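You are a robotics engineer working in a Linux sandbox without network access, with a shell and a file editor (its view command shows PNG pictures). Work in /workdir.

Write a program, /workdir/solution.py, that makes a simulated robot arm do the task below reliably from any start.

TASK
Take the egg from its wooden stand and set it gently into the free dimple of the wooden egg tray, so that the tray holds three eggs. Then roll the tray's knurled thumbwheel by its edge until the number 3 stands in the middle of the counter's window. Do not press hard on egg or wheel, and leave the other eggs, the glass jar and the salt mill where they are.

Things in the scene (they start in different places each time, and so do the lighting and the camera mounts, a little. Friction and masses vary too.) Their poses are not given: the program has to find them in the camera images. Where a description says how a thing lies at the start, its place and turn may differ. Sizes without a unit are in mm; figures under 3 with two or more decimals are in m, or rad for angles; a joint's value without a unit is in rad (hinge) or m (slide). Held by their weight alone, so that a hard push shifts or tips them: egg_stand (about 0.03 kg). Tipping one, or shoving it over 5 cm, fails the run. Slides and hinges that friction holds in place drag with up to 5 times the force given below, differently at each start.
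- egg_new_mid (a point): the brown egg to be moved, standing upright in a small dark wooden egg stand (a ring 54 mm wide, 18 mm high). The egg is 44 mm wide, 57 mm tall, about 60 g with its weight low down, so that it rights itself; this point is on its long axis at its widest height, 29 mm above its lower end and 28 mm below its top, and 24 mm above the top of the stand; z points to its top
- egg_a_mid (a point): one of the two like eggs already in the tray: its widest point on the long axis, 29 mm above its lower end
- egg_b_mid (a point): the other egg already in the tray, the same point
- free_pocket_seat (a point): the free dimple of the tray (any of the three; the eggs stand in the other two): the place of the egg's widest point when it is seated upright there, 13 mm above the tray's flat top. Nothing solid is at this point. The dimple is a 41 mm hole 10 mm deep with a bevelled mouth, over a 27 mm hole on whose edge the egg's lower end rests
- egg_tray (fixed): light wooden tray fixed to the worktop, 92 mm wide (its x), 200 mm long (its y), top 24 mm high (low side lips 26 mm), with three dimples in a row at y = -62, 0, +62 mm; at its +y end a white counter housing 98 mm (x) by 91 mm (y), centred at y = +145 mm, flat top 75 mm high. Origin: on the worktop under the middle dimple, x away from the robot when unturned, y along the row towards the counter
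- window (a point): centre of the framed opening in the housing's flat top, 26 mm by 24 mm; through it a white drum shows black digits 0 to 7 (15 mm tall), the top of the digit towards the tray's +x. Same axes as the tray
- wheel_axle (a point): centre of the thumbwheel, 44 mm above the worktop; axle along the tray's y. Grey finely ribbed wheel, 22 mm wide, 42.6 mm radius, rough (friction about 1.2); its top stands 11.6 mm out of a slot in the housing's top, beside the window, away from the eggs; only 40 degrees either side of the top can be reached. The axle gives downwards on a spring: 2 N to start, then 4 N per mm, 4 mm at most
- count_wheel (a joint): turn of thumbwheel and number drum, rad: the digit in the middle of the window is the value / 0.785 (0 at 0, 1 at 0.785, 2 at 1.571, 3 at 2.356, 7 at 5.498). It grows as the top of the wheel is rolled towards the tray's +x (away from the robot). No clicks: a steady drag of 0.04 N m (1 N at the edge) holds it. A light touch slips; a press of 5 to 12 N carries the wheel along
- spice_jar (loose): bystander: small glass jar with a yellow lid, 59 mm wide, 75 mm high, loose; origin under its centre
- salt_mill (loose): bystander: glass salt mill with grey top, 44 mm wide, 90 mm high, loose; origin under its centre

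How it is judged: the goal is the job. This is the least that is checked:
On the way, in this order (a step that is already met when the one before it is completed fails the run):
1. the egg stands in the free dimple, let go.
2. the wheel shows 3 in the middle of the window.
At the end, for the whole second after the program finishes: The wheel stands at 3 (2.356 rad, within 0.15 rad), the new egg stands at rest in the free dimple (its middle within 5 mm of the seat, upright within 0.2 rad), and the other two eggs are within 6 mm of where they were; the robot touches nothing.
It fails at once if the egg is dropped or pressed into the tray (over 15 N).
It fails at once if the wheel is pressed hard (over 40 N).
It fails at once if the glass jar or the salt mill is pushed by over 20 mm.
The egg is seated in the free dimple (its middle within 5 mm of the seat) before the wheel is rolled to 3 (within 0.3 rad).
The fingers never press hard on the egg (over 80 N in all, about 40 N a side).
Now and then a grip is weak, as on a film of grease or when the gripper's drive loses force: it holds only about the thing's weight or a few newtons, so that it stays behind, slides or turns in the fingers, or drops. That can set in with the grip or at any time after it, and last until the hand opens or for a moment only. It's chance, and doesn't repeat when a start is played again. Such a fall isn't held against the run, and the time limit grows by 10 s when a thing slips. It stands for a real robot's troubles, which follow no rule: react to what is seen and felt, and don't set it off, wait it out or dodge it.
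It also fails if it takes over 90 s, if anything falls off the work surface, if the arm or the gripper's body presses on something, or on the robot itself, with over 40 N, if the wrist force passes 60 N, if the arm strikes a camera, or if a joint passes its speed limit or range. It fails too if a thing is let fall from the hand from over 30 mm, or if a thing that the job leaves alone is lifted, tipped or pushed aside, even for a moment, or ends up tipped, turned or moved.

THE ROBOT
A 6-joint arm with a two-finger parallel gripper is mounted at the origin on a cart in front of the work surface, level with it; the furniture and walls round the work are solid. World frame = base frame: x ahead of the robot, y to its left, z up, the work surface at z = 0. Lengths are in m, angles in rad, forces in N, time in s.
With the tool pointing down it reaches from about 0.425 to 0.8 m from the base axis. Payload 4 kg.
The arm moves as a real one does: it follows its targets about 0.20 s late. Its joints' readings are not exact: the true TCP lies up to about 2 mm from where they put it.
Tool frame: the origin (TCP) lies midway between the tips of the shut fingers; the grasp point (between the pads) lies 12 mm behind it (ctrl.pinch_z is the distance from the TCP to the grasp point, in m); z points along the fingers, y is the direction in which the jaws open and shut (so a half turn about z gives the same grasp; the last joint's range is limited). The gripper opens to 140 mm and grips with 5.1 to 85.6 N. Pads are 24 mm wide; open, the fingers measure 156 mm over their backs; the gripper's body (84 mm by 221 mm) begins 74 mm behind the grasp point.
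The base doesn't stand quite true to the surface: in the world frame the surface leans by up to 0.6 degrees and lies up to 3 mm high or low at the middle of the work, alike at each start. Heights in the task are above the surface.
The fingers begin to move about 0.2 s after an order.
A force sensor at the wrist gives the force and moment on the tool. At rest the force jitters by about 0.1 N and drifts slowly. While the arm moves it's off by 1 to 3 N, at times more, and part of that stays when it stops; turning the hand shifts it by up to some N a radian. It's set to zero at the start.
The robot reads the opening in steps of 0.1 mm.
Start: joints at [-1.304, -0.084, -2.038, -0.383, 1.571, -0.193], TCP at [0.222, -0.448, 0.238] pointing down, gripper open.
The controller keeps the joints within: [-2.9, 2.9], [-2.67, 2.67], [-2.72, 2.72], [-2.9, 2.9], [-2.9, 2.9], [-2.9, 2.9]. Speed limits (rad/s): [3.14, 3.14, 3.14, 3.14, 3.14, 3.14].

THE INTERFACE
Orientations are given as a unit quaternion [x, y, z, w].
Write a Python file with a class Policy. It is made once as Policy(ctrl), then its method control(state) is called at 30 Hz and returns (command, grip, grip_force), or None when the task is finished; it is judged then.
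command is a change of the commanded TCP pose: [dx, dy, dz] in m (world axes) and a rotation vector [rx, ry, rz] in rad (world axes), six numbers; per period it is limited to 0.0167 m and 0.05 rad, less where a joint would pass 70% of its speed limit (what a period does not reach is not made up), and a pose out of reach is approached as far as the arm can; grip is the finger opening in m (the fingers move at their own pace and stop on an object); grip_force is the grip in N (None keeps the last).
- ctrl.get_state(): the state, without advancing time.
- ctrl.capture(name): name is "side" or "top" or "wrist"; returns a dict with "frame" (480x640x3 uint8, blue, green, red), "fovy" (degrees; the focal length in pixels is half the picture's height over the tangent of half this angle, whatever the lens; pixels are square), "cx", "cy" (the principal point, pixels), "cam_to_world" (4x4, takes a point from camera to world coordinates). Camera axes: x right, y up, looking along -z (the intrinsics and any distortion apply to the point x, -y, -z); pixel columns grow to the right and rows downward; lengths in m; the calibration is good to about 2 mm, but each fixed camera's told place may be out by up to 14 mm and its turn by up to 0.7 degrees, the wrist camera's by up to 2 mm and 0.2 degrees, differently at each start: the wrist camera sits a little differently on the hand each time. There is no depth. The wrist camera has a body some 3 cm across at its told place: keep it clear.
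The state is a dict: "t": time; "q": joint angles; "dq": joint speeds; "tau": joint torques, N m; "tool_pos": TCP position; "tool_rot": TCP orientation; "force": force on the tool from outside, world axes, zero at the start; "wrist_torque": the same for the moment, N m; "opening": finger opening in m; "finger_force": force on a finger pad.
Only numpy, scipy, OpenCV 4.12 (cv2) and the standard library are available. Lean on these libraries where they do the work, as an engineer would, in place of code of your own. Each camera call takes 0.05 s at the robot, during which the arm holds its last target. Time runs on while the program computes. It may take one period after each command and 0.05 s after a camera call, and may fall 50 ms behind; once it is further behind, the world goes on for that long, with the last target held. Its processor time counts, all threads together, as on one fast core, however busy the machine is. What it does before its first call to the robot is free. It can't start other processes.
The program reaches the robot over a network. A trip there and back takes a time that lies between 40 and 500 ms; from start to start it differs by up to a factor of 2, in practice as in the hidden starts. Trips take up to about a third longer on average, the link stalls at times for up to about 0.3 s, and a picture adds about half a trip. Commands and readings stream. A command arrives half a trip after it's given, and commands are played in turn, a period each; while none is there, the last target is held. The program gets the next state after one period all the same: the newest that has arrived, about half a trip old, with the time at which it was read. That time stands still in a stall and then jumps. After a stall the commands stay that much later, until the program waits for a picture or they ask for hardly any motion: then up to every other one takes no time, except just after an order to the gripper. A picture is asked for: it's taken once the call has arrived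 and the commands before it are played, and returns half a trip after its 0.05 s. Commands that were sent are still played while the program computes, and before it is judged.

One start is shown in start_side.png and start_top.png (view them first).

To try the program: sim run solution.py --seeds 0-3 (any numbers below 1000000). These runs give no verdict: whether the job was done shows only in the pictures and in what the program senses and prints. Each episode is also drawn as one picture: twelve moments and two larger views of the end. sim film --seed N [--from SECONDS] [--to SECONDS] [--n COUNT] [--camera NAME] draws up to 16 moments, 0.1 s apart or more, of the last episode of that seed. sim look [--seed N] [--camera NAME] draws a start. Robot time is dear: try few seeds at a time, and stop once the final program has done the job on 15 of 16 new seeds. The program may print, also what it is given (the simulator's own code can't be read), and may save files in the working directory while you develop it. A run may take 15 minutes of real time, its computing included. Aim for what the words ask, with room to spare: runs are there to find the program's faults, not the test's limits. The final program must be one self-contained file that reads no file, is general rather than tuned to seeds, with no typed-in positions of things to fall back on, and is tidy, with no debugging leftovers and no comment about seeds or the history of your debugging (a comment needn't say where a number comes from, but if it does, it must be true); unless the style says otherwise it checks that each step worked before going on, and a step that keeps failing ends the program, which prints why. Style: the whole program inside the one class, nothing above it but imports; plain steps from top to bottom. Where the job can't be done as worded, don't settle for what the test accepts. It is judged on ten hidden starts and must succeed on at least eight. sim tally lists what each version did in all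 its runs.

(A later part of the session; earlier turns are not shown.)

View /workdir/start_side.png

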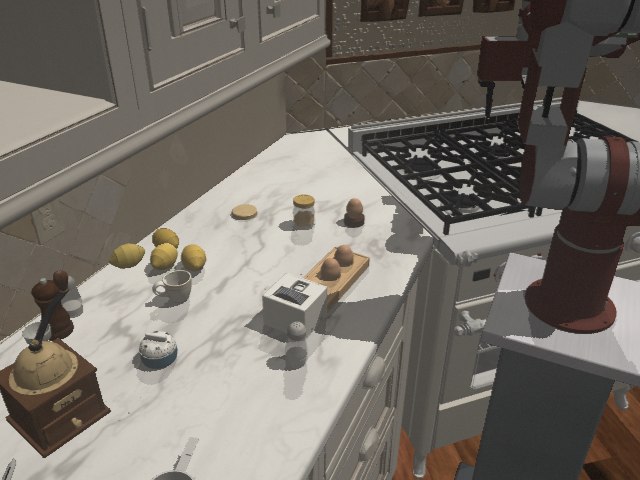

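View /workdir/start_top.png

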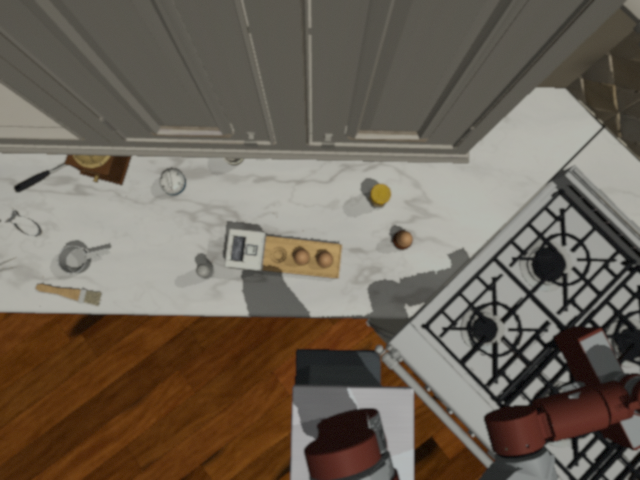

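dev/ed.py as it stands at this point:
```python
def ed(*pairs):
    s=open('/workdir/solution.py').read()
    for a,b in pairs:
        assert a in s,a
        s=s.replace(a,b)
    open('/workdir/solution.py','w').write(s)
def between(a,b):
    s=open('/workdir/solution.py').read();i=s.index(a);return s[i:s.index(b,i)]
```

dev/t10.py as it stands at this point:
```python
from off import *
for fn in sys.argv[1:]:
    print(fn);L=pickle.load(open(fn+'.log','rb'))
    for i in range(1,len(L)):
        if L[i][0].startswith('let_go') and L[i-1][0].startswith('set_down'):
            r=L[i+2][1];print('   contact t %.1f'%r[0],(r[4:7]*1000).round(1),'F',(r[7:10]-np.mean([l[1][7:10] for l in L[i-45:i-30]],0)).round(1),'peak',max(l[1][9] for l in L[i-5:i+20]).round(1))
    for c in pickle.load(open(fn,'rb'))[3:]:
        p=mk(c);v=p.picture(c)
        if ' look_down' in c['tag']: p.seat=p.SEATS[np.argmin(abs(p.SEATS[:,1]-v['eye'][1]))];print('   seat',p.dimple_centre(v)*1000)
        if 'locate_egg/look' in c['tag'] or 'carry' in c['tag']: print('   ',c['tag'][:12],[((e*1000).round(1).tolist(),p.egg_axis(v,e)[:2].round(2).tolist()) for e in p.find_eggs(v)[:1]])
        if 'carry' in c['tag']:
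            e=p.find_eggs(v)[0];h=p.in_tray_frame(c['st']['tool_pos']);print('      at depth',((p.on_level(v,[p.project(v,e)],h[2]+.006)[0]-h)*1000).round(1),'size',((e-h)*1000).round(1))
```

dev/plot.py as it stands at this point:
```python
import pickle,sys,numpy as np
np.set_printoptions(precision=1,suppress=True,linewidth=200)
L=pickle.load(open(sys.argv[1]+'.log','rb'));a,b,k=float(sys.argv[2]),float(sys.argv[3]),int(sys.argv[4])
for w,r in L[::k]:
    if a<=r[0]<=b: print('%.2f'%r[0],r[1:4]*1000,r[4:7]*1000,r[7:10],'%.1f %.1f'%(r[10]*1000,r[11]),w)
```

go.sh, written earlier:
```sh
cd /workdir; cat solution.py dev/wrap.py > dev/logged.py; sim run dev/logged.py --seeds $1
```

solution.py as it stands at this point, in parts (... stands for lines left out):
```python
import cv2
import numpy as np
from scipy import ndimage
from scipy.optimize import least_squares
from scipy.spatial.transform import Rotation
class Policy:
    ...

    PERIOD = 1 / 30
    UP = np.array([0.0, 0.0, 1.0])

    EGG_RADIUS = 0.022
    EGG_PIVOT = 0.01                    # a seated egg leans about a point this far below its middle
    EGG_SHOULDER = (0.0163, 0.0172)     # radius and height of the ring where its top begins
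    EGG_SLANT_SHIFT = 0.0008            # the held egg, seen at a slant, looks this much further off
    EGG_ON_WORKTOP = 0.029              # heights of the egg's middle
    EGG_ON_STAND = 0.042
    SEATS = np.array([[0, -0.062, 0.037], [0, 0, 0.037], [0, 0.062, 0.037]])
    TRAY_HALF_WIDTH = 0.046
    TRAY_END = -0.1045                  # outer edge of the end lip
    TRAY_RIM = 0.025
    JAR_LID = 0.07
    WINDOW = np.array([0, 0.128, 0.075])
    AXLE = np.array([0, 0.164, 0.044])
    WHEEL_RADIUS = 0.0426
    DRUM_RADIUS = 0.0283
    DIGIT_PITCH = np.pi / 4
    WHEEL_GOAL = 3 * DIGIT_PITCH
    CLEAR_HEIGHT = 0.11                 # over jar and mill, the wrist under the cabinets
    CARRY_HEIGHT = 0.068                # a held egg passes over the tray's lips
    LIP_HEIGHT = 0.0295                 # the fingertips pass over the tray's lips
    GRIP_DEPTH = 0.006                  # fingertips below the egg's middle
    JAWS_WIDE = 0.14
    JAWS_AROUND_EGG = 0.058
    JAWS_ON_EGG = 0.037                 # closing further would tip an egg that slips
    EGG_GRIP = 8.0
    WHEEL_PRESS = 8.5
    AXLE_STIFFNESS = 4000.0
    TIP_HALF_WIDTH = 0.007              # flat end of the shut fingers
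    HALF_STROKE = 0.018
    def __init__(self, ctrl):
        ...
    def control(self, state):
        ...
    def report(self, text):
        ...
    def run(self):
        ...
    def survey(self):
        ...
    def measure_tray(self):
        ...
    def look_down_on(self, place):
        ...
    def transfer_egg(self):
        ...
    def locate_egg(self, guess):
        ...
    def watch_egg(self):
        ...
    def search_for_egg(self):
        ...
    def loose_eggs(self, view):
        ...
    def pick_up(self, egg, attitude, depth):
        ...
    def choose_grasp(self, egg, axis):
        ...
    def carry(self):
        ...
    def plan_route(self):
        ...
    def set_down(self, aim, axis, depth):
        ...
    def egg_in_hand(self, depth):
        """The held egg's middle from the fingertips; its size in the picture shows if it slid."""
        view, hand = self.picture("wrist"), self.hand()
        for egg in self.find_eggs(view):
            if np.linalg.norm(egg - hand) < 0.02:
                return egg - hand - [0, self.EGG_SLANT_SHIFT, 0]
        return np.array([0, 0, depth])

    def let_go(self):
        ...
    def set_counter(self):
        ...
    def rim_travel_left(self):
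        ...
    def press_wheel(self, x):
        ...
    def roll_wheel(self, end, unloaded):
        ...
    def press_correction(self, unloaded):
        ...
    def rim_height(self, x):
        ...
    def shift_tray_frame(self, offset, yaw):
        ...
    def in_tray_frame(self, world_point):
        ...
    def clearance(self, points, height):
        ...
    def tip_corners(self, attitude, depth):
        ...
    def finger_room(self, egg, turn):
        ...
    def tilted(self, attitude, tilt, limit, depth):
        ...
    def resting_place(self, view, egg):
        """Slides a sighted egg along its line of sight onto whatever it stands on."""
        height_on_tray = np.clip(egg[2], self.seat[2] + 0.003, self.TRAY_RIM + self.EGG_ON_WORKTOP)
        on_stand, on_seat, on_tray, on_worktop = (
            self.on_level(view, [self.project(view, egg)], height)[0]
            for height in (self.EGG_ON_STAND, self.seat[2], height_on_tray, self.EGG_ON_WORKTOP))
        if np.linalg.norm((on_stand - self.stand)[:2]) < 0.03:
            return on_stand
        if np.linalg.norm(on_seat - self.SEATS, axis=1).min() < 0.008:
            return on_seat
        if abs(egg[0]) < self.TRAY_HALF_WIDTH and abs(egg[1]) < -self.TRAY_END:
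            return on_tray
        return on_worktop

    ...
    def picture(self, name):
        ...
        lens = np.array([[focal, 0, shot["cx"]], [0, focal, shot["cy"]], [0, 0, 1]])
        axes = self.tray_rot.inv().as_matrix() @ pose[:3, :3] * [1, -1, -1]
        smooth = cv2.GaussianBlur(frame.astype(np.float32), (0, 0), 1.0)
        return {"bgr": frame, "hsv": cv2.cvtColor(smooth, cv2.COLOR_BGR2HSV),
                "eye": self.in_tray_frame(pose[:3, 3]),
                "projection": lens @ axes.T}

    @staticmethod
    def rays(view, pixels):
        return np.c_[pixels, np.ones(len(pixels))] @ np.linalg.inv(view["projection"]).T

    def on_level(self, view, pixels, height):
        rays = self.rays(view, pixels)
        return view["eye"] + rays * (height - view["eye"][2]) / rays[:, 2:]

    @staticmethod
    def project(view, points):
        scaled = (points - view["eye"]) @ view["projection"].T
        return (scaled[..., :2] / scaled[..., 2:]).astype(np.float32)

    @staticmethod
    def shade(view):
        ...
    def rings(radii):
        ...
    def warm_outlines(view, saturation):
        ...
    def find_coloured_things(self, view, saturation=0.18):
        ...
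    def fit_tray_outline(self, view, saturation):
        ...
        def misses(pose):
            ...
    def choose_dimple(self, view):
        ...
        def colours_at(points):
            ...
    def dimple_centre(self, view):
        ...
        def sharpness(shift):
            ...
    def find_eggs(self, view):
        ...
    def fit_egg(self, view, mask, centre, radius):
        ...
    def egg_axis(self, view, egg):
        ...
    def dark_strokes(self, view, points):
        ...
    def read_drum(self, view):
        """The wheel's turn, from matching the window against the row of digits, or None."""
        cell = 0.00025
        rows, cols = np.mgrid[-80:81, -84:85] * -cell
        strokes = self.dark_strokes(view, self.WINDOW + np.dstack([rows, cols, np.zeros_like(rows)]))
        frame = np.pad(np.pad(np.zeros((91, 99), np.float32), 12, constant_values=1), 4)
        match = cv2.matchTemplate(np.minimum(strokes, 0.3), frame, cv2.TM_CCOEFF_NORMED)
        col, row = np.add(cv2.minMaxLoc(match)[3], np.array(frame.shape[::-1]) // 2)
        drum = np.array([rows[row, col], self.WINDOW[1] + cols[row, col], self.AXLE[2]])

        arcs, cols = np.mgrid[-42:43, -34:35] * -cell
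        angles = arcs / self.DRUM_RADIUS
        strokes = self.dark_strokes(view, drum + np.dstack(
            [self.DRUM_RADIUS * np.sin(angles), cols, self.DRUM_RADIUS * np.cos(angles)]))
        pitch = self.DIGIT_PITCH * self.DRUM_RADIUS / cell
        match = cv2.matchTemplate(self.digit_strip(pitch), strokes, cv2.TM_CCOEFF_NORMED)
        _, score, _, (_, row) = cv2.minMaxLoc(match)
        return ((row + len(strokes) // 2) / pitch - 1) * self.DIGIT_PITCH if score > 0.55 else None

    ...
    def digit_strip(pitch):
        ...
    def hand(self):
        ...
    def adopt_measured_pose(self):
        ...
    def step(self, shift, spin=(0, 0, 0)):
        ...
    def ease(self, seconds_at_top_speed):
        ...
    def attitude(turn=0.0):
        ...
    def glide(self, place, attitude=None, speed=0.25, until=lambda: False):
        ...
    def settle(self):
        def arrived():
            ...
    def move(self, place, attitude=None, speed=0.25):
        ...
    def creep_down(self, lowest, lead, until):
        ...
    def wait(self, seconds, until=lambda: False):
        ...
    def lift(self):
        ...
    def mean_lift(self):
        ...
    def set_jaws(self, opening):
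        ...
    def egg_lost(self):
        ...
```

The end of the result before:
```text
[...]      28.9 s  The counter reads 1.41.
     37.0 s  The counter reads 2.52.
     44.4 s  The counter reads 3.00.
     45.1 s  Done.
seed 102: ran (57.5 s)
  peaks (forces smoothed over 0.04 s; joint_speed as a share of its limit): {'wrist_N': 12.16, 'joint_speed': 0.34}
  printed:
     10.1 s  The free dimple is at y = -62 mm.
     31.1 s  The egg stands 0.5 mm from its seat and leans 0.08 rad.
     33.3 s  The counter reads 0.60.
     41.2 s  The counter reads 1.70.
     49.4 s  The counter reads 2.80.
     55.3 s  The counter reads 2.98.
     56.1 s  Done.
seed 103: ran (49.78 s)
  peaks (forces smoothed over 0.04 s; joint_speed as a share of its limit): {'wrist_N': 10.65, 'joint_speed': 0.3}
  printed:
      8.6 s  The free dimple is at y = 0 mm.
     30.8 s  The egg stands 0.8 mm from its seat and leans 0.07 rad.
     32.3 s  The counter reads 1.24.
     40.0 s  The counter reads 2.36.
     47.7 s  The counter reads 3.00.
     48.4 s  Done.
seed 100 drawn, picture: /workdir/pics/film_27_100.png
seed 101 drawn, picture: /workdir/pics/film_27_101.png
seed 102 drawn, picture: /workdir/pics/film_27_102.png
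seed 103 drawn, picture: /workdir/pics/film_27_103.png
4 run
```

```bash
cd /workdir; cat > dev/e11.py <<'E'
from ed import *
ed((between('        match = cv2.matchTemplate(self.digit_strip','    @staticmethod\n    def digit_strip'),'''        scores = cv2.matchTemplate(self.digit_strip(pitch), strokes, cv2.TM_CCOEFF_NORMED).max(axis=1)
        values = ((np.arange(len(scores)) + len(strokes) // 2) / pitch - 1) * self.DIGIT_PITCH

        # Parts of different digits can look alike: take the nearer one, the next reading will tell.
        best = np.argmax(scores - 0.02 * np.abs(values - self.WHEEL_GOAL))
        return values[best] if scores[best] > 0.6 else None

'''))
E
python3 dev/e11.py; mv data/r_* data/old; sh dev/go.sh 100,101; python3 dev/t10.py data/r_*.pkl; for f in data/r_*.pkl; do python3 dev/plot.py $f 22 30 2 | grep -B9 -A6 -m1 let_go; done
```

```text
seed 100: ran (49.6 s)
  peaks (forces smoothed over 0.04 s; joint_speed as a share of its limit): {'wrist_N': 8.89, 'joint_speed': 0.43}
  printed:
      9.8 s  The free dimple is at y = 2 mm.
       inhand [array([0.0008, 0.0008, 0.0048])]
     30.5 s  The egg stands 0.5 mm from its seat and leans 0.08 rad.
     32.4 s  The counter reads 1.26.
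     40.2 s  The counter reads 2.35.
     47.4 s  The counter reads 2.96.
     48.2 s  Done.
    /workdir/data/r_49_11.pkl [0.4901 0.1103 0.    ] -0.2667063042578436 [ 0.0819 -0.2729  0.042 ] [array([ 0.2062, -0.0803,  0.07  ])]
seed 101: ran (46.48 s, 0.06 s of it while the program computed)
  peaks (forces smoothed over 0.04 s; joint_speed as a share of its limit): {'wrist_N': 12.03, 'joint_speed': 0.31}
  printed:
      9.3 s  The free dimple is at y = -61 mm.
       inhand [array([0.0005, 0.0007, 0.0062])]
     26.8 s  The egg stands 0.5 mm from its seat and leans 0.08 rad.
     28.9 s  The counter reads 1.41.
     37.0 s  The counter reads 2.52.
     44.4 s  The counter reads 2.99.
     45.1 s  Done.
    /workdir/data/r_50_8.pkl [0.4966 0.0828 0.    ] 0.06577222374808193 [ 0.0642 -0.2301  0.042 ] [array([ 0.1618, -0.0931,  0.07  ])]
seed 100 drawn, picture: /workdir/pics/film_29_100.png
seed 101 drawn, picture: /workdir/pics/film_29_101.png
2 run
data/r_49_11.pkl
   contact t 27.4 [ 0.2  2.1 32.6] F [-1.7 -0.3  3.2] peak 4.5
   seat [ 1.  2. 37.]
    12.5 locate_ [([81.9, -272.9, 37.4], [-0.02, -0.01])]
    22.1 carry/s [([1.8, 2.8, 72.8], [0.0, 0.01])]
      at depth [0.4 0.4 6. ] size [0.4 0.9 4.8]
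    29.8 locate_ [([0.5, 2.0, 37.4], [-0.07, -0.0])]
data/r_50_8.pkl
   contact t 23.9 [  0.1 -61.2  31.9] F [-2.3 -0.   3.3] peak 4.8
   seat [  0.5  -61.25  37.  ]
    11.4 locate_ [([64.3, -230.1, 37.7], [-0.01, -0.01])]
    19.2 carry/s [([1.0, -60.6, 74.2], [-0.01, 0.0])]
      at depth [0.3 1.2 6. ] size [0.3 1.1 6.2]
    26.2 locate_ [([-0.0, -61.3, 36.8], [-0.07, -0.03])]
26.73 [ 0.2  2.  33.2] [ 0.1  2.  34.2] [-1.4  0.3 -0.2] 43.4 8.0 set_down/creep_down
26.80 [ 0.2  2.  33. ] [ 0.1  2.  34. ] [-1.6 -0.  -0.2] 43.4 8.0 set_down/creep_down
26.87 [ 0.2  2.  32.8] [ 0.1  2.  33.8] [-1.3 -0.  -0.4] 43.4 8.0 set_down/creep_down
26.93 [ 0.2  2.  32.6] [ 0.1  2.  33.6] [-1.5  0.  -0.1] 43.4 8.0 set_down/creep_down
27.00 [ 0.2  2.  32.4] [ 0.1  2.  33.4] [-1.6 -0.1 -0.2] 43.4 8.0 set_down/creep_down
27.07 [ 0.2  2.  32.2] [ 0.1  2.  33.2] [-1.5  0.1 -0.2] 43.4 8.0 set_down/creep_down
27.13 [ 0.2  2.  32.1] [ 0.1  2.  33.1] [-1.6 -0.1  0.1] 43.4 8.0 set_down/creep_down
27.15 [ 0.2  2.  32. ] [ 0.1  2.  33. ] [-1.7 -0.2  0.1] 43.4 8.0 set_down/creep_down
27.26 [ 0.2  2.  32.8] [ 0.1  2.  32.8] [-2.5 -0.4  1.2] 43.4 8.0 set_down
27.33 [ 0.2  2.  32.8] [ 0.2  2.1 32.7] [-3.1 -0.3  2.2] 43.4 8.0 let_go/set_jaws/wait
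27.39 [ 0.2  2.  32.8] [ 0.2  2.1 32.6] [-3.4 -0.4  3. ] 43.4 8.0 let_go/set_jaws/wait
27.47 [ 0.2  2.  32.8] [ 0.3  2.1 32.5] [-4.  -0.7  4.1] 43.4 8.0 let_go/set_jaws/wait
27.53 [ 0.2  2.  32.8] [ 0.3  2.1 32.5] [-4.1 -0.7  4.3] 43.4 8.0 let_go/set_jaws/wait
27.60 [ 0.2  2.  32.8] [ 0.3  2.1 32.5] [-4.3 -0.6  4.5] 43.4 8.0 let_go/set_jaws/wait
27.67 [ 0.2  2.  32.8] [ 0.3  2.1 32.5] [-3.7 -0.6  4.3] 43.4 8.0 let_go/set_jaws/wait
27.73 [ 0.2  2.  32.8] [-0.1  1.8 32. ] [-2.2 -0.2 -0.3] 50.9 0.0 let_go/set_jaws/wait
23.22 [  0.  -61.1  32.8] [ -0.1 -61.1  33.8] [ 0.8  0.2 -0.8] 43.4 8.0 set_down/creep_down
23.28 [  0.  -61.1  32.5] [ -0.1 -61.1  33.5] [ 0.9  0.4 -0.8] 43.4 8.0 set_down/creep_down
23.35 [  0.  -61.1  32.3] [ -0.1 -61.1  33.3] [ 0.8 -0.1 -0.7] 43.4 8.0 set_down/creep_down
23.42 [  0.  -61.1  32.1] [ -0.1 -61.1  33.1] [ 0.8  0.1 -0.7] 43.4 8.0 set_down/creep_down
23.48 [  0.  -61.1  31.9] [ -0.1 -61.1  32.9] [ 0.7  0.3 -0.7] 43.4 8.0 set_down/creep_down
23.55 [  0.  -61.1  31.7] [ -0.1 -61.1  32.7] [ 0.8  0.2 -0.7] 43.4 8.0 set_down/creep_down
23.62 [  0.  -61.1  31.5] [ -0.1 -61.1  32.5] [ 0.9  0.2 -0.5] 43.4 8.0 set_down/creep_down
23.68 [  0.  -61.1  31.3] [ -0.1 -61.1  32.3] [ 0.7  0.1 -0.1] 43.4 8.0 set_down/creep_down
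23.75 [  0.  -61.1  31.1] [ -0.1 -61.1  32.1] [0.  0.2 0.8] 43.4 8.0 set_down/creep_down
23.81 [  0.  -61.1  32.1] [  0.  -61.2  32.1] [-0.5  0.2  1.5] 43.4 8.0 let_go/set_jaws/wait
23.88 [  0.  -61.1  32.1] [  0.1 -61.2  31.9] [-1.4  0.1  2.8] 43.4 8.0 let_go/set_jaws/wait
23.95 [  0.  -61.1  32.1] [  0.2 -61.2  31.8] [-2.2  0.1  4.1] 43.4 8.0 let_go/set_jaws/wait
24.02 [  0.  -61.1  32.1] [  0.2 -61.3  31.8] [-2.1  0.2  4.1] 43.4 8.0 let_go/set_jaws/wait
24.08 [  0.  -61.1  32.1] [  0.2 -61.3  31.8] [-2.1  0.1  4.1] 43.4 8.0 let_go/set_jaws/wait
24.15 [  0.  -61.1  32.1] [  0.2 -61.3  31.7] [-0.5 -0.   2.2] 43.7 0.9 let_go/set_jaws/wait
24.22 [  0.  -61.1  32.1] [ -0.2 -61.   31.4] [ 0.3  0.5 -0. ] 52.0 0.0 let_go/set_jaws/wait
Exception ignored on flushing sys.stdout:
BrokenPipeError: [Errno 32] Broken pipe
```

```bash
cd /workdir; cat > dev/e12.py <<'E'
from ed import *
ed((between('    EGG_SLANT_SHIFT','    EGG_ON_WORKTOP'),'    EGG_SLANT_SHIFT = (-0.0006, 0.0008, 0)  # error of the slanted view of a held egg\n'),
('[0, self.EGG_SLANT_SHIFT, 0]','self.EGG_SLANT_SHIFT'))
E
python3 dev/e12.py; md5sum solution.py; sim run solution.py --seeds 200-203;  sim run solution.py --seeds 204-207
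```

```text
349c7f3f2d28c943e8bc1366586c9b8f  solution.py
seed 200: ran (46.21 s)
  peaks (forces smoothed over 0.04 s; joint_speed as a share of its limit): {'wrist_N': 9.47, 'joint_speed': 0.41}
  printed:
      9.1 s  The free dimple is at y = 1 mm.
     28.3 s  The egg stands 0.5 mm from its seat and leans 0.06 rad.
     30.0 s  The counter reads 1.38.
     37.6 s  The counter reads 2.49.
     44.1 s  The counter reads 2.99.
     44.8 s  Done.
seed 201: ran (53.9 s)
  peaks (forces smoothed over 0.04 s; joint_speed as a share of its limit): {'wrist_N': 9.48, 'joint_speed': 0.33}
  printed:
     10.3 s  The free dimple is at y = 62 mm.
     18.5 s  The grip feels weak; gripping again.
     34.8 s  The egg stands 0.4 mm from its seat and leans 0.03 rad.
     36.5 s  The counter reads 1.15.
     44.4 s  The counter reads 2.28.
     51.6 s  The counter reads 2.99.
     52.4 s  Done.
seed 202: ran (48.93 s)
  peaks (forces smoothed over 0.04 s; joint_speed as a share of its limit): {'wrist_N': 8.55, 'joint_speed': 0.32}
  printed:
      9.3 s  The free dimple is at y = 1 mm.
     29.1 s  The egg stands 0.3 mm from its seat and leans 0.03 rad.
     30.8 s  The counter reads 0.81.
     38.7 s  The counter reads 1.88.
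     46.8 s  The counter reads 2.96.
     47.5 s  Done.
seed 203: ran (46.1 s)
  peaks (forces smoothed over 0.04 s; joint_speed as a share of its limit): {'wrist_N': 9.75, 'joint_speed': 0.37}
  printed:
      9.4 s  The free dimple is at y = 62 mm.
     28.2 s  The egg stands 0.4 mm from its seat and leans 0.04 rad.
     29.6 s  The counter reads 1.15.
     37.2 s  The counter reads 2.27.
     44.0 s  The counter reads 2.99.
     44.7 s  Done.
seed 200 drawn, picture: /workdir/pics/film_33_200.png
seed 201 drawn, picture: /workdir/pics/film_33_201.png
seed 202 drawn, picture: /workdir/pics/film_33_202.png
seed 203 drawn, picture: /workdir/pics/film_33_203.png
4 run
seed 204: ran (47.66 s)
  peaks (forces smoothed over 0.04 s; joint_speed as a share of its limit): {'wrist_N': 12.67, 'joint_speed': 0.39}
  printed:
      9.9 s  The free dimple is at y = 63 mm.
     28.0 s  The egg stands 0.2 mm from its seat and leans 0.03 rad.
     29.5 s  The counter reads 0.98.
     37.2 s  The counter reads 2.08.
     45.5 s  The counter reads 3.02.
     46.2 s  Done.
seed 205: ran (46.0 s)
  peaks (forces smoothed over 0.04 s; joint_speed as a share of its limit): {'wrist_N': 8.44, 'joint_speed': 0.34}
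  printed:
      9.8 s  The free dimple is at y = 63 mm.
     29.0 s  The egg stands 0.3 mm from its seat and leans 0.03 rad.
     30.4 s  The counter reads 1.54.
     37.9 s  The counter reads 2.63.
     44.0 s  The counter reads 2.97.
     44.6 s  Done.
seed 206: ran (49.84 s)
  peaks (forces smoothed over 0.04 s; joint_speed as a share of its limit): {'wrist_N': 9.6, 'joint_speed': 0.34}
  printed:
     10.1 s  The free dimple is at y = 1 mm.
     31.0 s  The egg stands 0.4 mm from its seat and leans 0.05 rad.
     32.8 s  The counter reads 1.08.
     40.5 s  The counter reads 2.18.
     47.7 s  The counter reads 2.99.
     48.4 s  Done.
seed 207: ran (48.19 s)
  peaks (forces smoothed over 0.04 s; joint_speed as a share of its limit): {'wrist_N': 9.47, 'joint_speed': 0.38}
  printed:
      9.6 s  The free dimple is at y = 63 mm.
     30.2 s  The egg stands 0.6 mm from its seat and leans 0.04 rad.
     31.7 s  The counter reads 1.54.
     39.7 s  The counter reads 2.67.
     46.0 s  The counter reads 2.98.
     46.8 s  Done.
seed 204 drawn, picture: /workdir/pics/film_37_204.png
seed 205 drawn, picture: /workdir/pics/film_37_205.png
seed 206 drawn, picture: /workdir/pics/film_37_206.png
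seed 207 drawn, picture: /workdir/pics/film_37_207.png
4 run
```

```bash
cd /workdir; sim run solution.py --seeds 208-211;  sim run solution.py --seeds 212-215; python3 - <<'E'
import cv2,glob,numpy as np
T=[]
for s in range(200,216):
    im=cv2.imread(glob.glob(f'pics/film_*_{s}.png')[0])
    T.append(cv2.putText(np.hstack([im[740:1020,200:420],im[760:1040,720:1120]]),str(s),(4,20),0,.7,(0,0,255),2))
T+=[T[0]*0]*2
cv2.imwrite('m1.png',np.vstack([np.hstack(T[i:i+3]) for i in range(0,18,3)]))
E
```

View /workdir/m1.png

```text
seed 208: ran (43.17 s)
  peaks (forces smoothed over 0.04 s; joint_speed as a share of its limit): {'wrist_N': 8.91, 'joint_speed': 0.28}
  printed:
      8.7 s  The free dimple is at y = -61 mm.
     25.2 s  The egg stands 0.2 mm from its seat and leans 0.02 rad.
     27.2 s  The counter reads 1.62.
     35.2 s  The counter reads 2.73.
     41.1 s  The counter reads 2.99.
     41.8 s  Done.
seed 209: ran (46.85 s)
  peaks (forces smoothed over 0.04 s; joint_speed as a share of its limit): {'wrist_N': 9.99, 'joint_speed': 0.45}
  printed:
      9.4 s  The free dimple is at y = 1 mm.
     29.1 s  The egg stands 0.4 mm from its seat and leans 0.04 rad.
     30.7 s  The counter reads 1.23.
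     38.2 s  The counter reads 2.36.
     44.8 s  The counter reads 2.97.
     45.5 s  Done.
seed 210: ran (49.51 s)
  peaks (forces smoothed over 0.04 s; joint_speed as a share of its limit): {'wrist_N': 10.27, 'joint_speed': 0.31}
  printed:
     10.0 s  The free dimple is at y = -60 mm.
     29.4 s  The egg stands 0.3 mm from its seat and leans 0.05 rad.
     31.5 s  The counter reads 0.84.
     39.5 s  The counter reads 1.98.
     47.4 s  The counter reads 2.99.
     48.1 s  Done.
seed 211: ran (50.07 s)
  peaks (forces smoothed over 0.04 s; joint_speed as a share of its limit): {'wrist_N': 8.79, 'joint_speed': 0.28}
  printed:
     10.7 s  The free dimple is at y = 63 mm.
     32.3 s  The egg stands 0.4 mm from its seat and leans 0.02 rad.
     33.8 s  The counter reads 1.40.
     41.5 s  The counter reads 2.50.
     48.0 s  The counter reads 2.99.
     48.7 s  Done.
seed 208 drawn, picture: /workdir/pics/film_41_208.png
seed 209 drawn, picture: /workdir/pics/film_41_209.png
seed 210 drawn, picture: /workdir/pics/film_41_210.png
seed 211 drawn, picture: /workdir/pics/film_41_211.png
4 run
seed 212: ran (46.46 s)
  peaks (forces smoothed over 0.04 s; joint_speed as a share of its limit): {'wrist_N': 10.73, 'joint_speed': 0.29}
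  printed:
      9.2 s  The free dimple is at y = -61 mm.
     26.5 s  The egg stands 0.3 mm from its seat and leans 0.05 rad.
     28.5 s  The counter reads 1.14.
     36.3 s  The counter reads 2.25.
     44.3 s  The counter reads 3.02.
     45.0 s  Done.
seed 213: ran (51.96 s)
  peaks (forces smoothed over 0.04 s; joint_speed as a share of its limit): {'wrist_N': 12.3, 'joint_speed': 0.34}
  printed:
     10.6 s  The free dimple is at y = 62 mm.
     32.4 s  The egg stands 0.2 mm from its seat and leans 0.04 rad.
     34.0 s  The counter reads 1.20.
     41.8 s  The counter reads 2.31.
     49.7 s  The counter reads 3.00.
     50.5 s  Done.
seed 214: ran (53.58 s)
  peaks (forces smoothed over 0.04 s; joint_speed as a share of its limit): {'wrist_N': 10.0, 'joint_speed': 0.29}
  printed:
      9.3 s  The free dimple is at y = 63 mm.
     28.5 s  The egg stands 0.1 mm from its seat and leans 0.03 rad.
     29.9 s  The counter reads 0.68.
     37.7 s  The counter reads 1.79.
     45.8 s  The counter reads 2.91.
     51.5 s  The counter reads 3.02.
     52.2 s  Done.
seed 215: ran (45.91 s)
  peaks (forces smoothed over 0.04 s; joint_speed as a share of its limit): {'wrist_N': 11.53, 'joint_speed': 0.3}
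  printed:
      8.5 s  The free dimple is at y = -62 mm.
     25.3 s  The egg stands 0.6 mm from its seat and leans 0.06 rad.
     27.3 s  The counter reads 0.80.
     35.1 s  The counter reads 1.91.
     43.9 s  The counter reads 3.00.
     44.5 s  Done.
seed 212 drawn, picture: /workdir/pics/film_45_212.png
seed 213 drawn, picture: /workdir/pics/film_45_213.png
seed 214 drawn, picture: /workdir/pics/film_45_214.png
seed 215 drawn, picture: /workdir/pics/film_45_215.png
4 run
```

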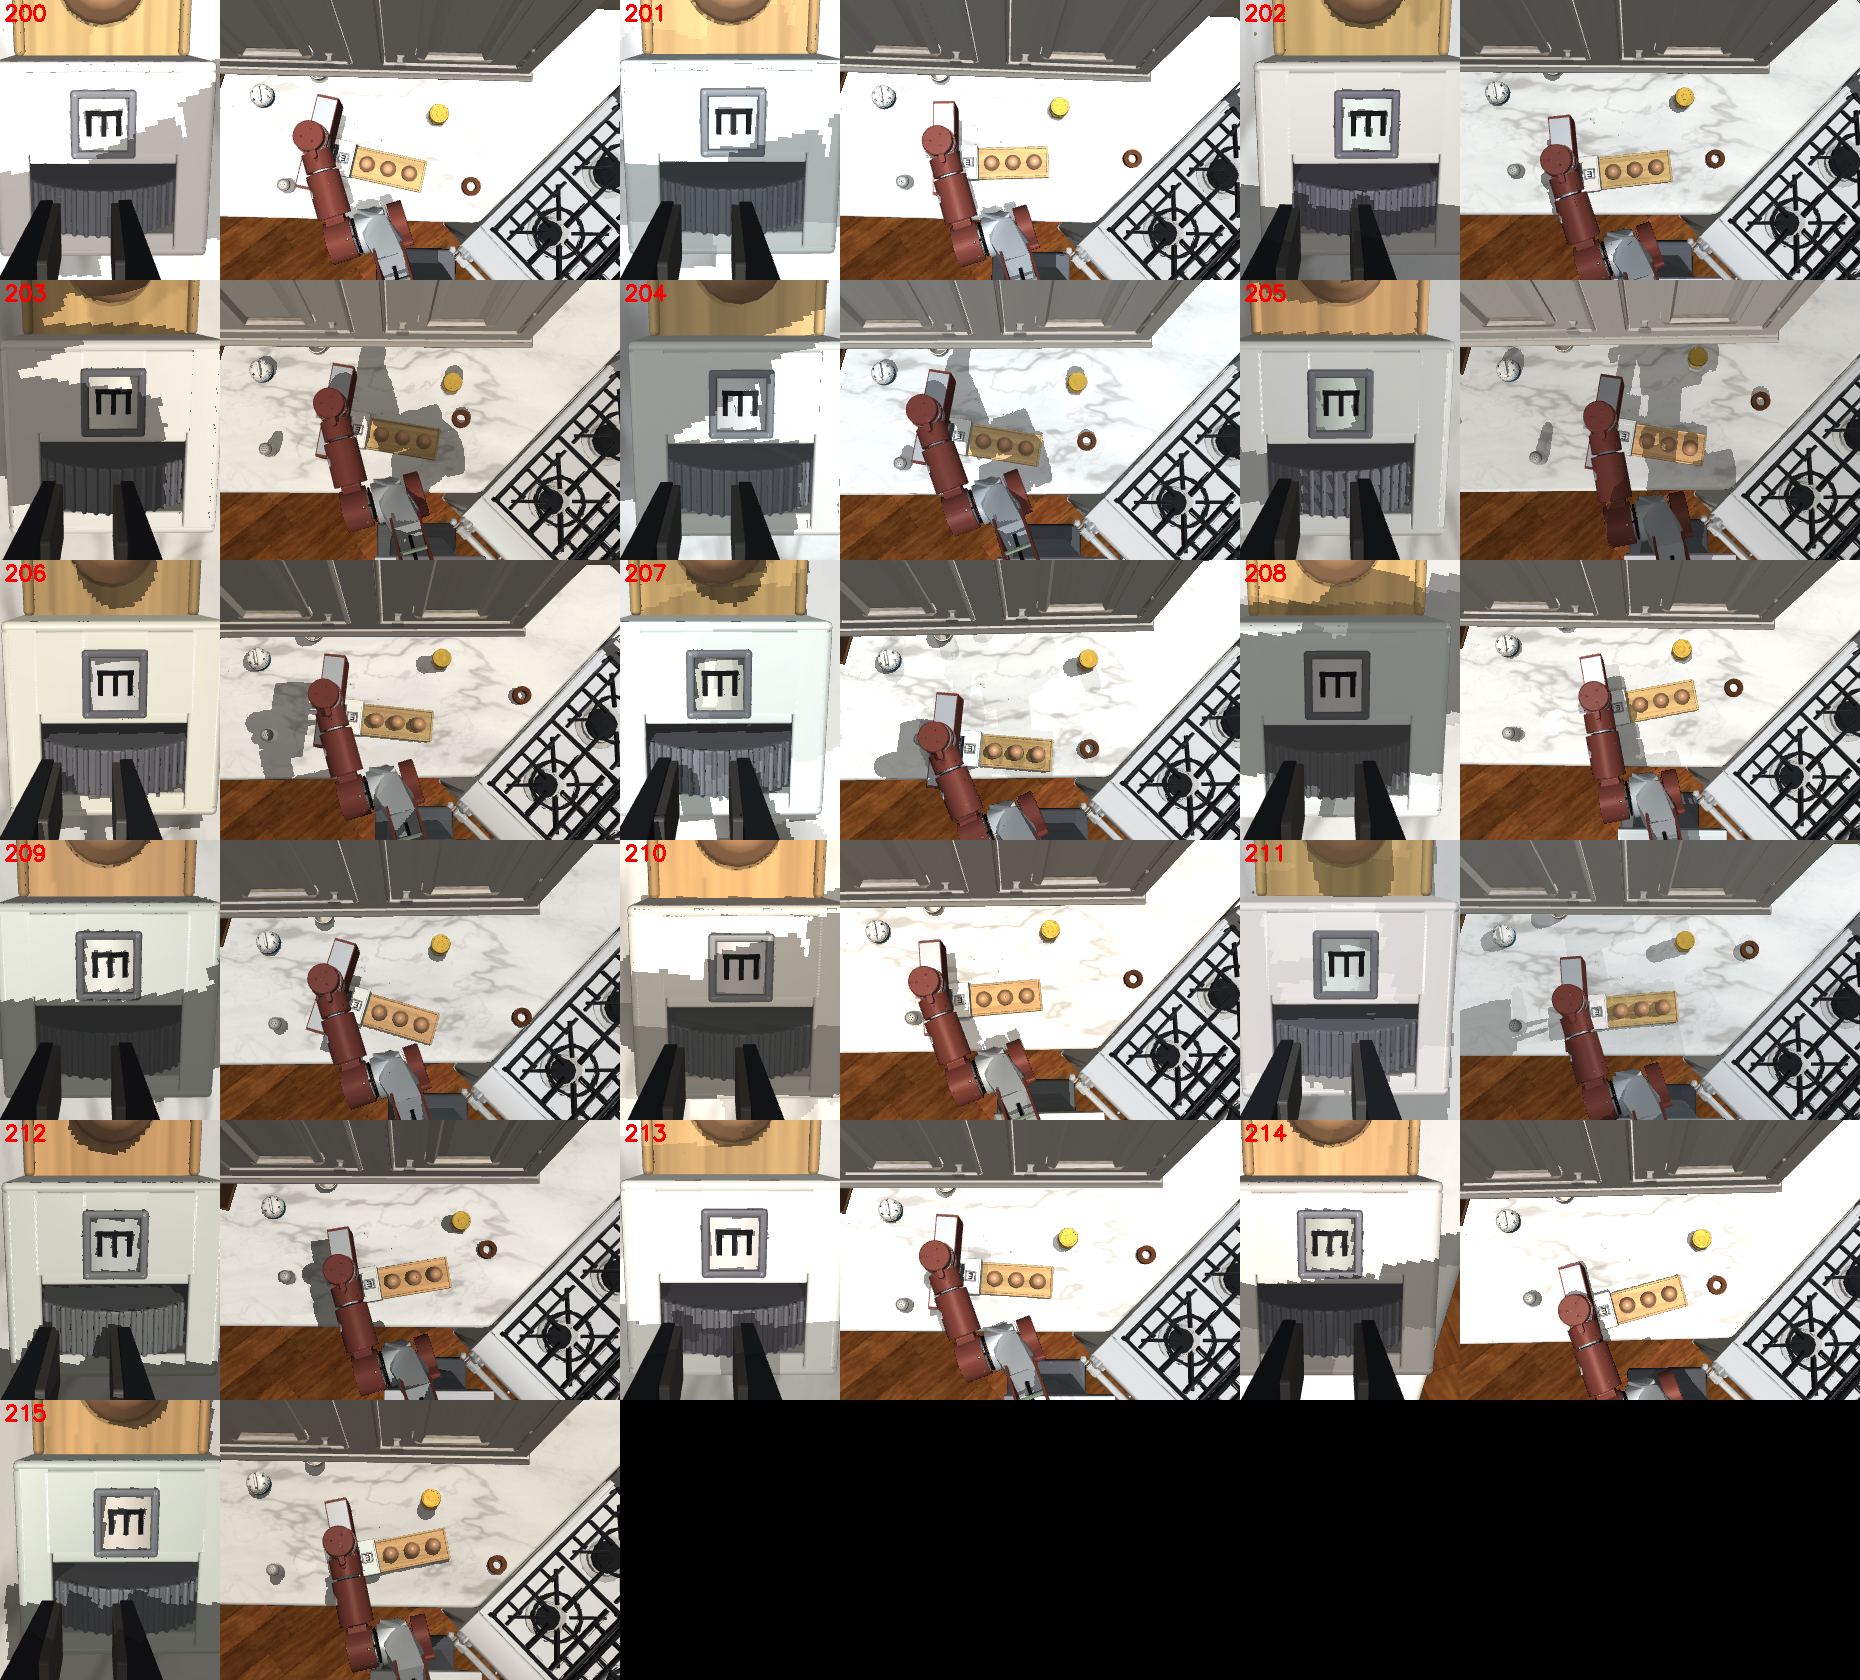

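```bash
cd /workdir; md5sum solution.py; sim tally; grep -n -i -E "seed|pickle|open\(|imwrite|debug" solution.py; grep -n -E "^[^ ]" solution.py; wc -l solution.py
```

```text
349c7f3f2d28c943e8bc1366586c9b8f  solution.py
versions 1-2: 3 runs
version 3, dev/logged.py: 1 runs, on seeds 2; peak wrist force 11 N, highest fall 0 mm, largest shift of a thing to be left alone 0 mm
version 4, dev/logged.py: 3 runs, on seeds 4-6; peak wrist force 12 N, highest fall 0 mm, largest shift of a thing to be left alone 1 mm
version 5, dev/logged.py: 4 runs, on seeds 7-10; peak wrist force 12 N, highest fall 0 mm, largest shift of a thing to be left alone 3 mm
version 6, dev/logged.py: 4 runs, on seeds 5,8-9,11; peak wrist force 13 N, highest fall 0 mm, largest shift of a thing to be left alone 1 mm
version 7, dev/drop1.py: 1 runs, on seeds 4; peak wrist force 12 N, highest fall 25 mm, largest shift of a thing to be left alone 1 mm
version 8, dev/drop2.py: 1 runs, on seeds 9; peak wrist force 11 N, highest fall 7 mm, largest shift of a thing to be left alone 1 mm
version 9, dev/drop1.py: 1 runs, on seeds 8; peak wrist force 23 N, highest fall 22 mm, largest shift of a thing to be left alone 1 mm
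version 10, dev/drop2.py: 1 runs, on seeds 9; peak wrist force 11 N, highest fall 12 mm, largest shift of a thing to be left alone 1 mm
version 11, dev/logged.py: 4 runs, on seeds 20,22-23,30; peak wrist force 12 N, highest fall 0 mm, largest shift of a thing to be left alone 1 mm
version 12, solution.py: 4 runs, on seeds 100-103; peak wrist force 12 N, highest fall 0 mm, largest shift of a thing to be left alone 1 mm
version 13, dev/logged.py: 2 runs, on seeds 100-101; peak wrist force 12 N, highest fall 0 mm, largest shift of a thing to be left alone 1 mm
version 14, solution.py as it stands: 16 runs, on seeds 200-215; peak wrist force 13 N, highest fall 0 mm, largest shift of a thing to be left alone 2 mm
1:import cv2
2:import numpy as np
3:from scipy import ndimage
4:from scipy.optimize import least_squares
5:from scipy.spatial.transform import Rotation
8:class Policy:
688 solution.py
```

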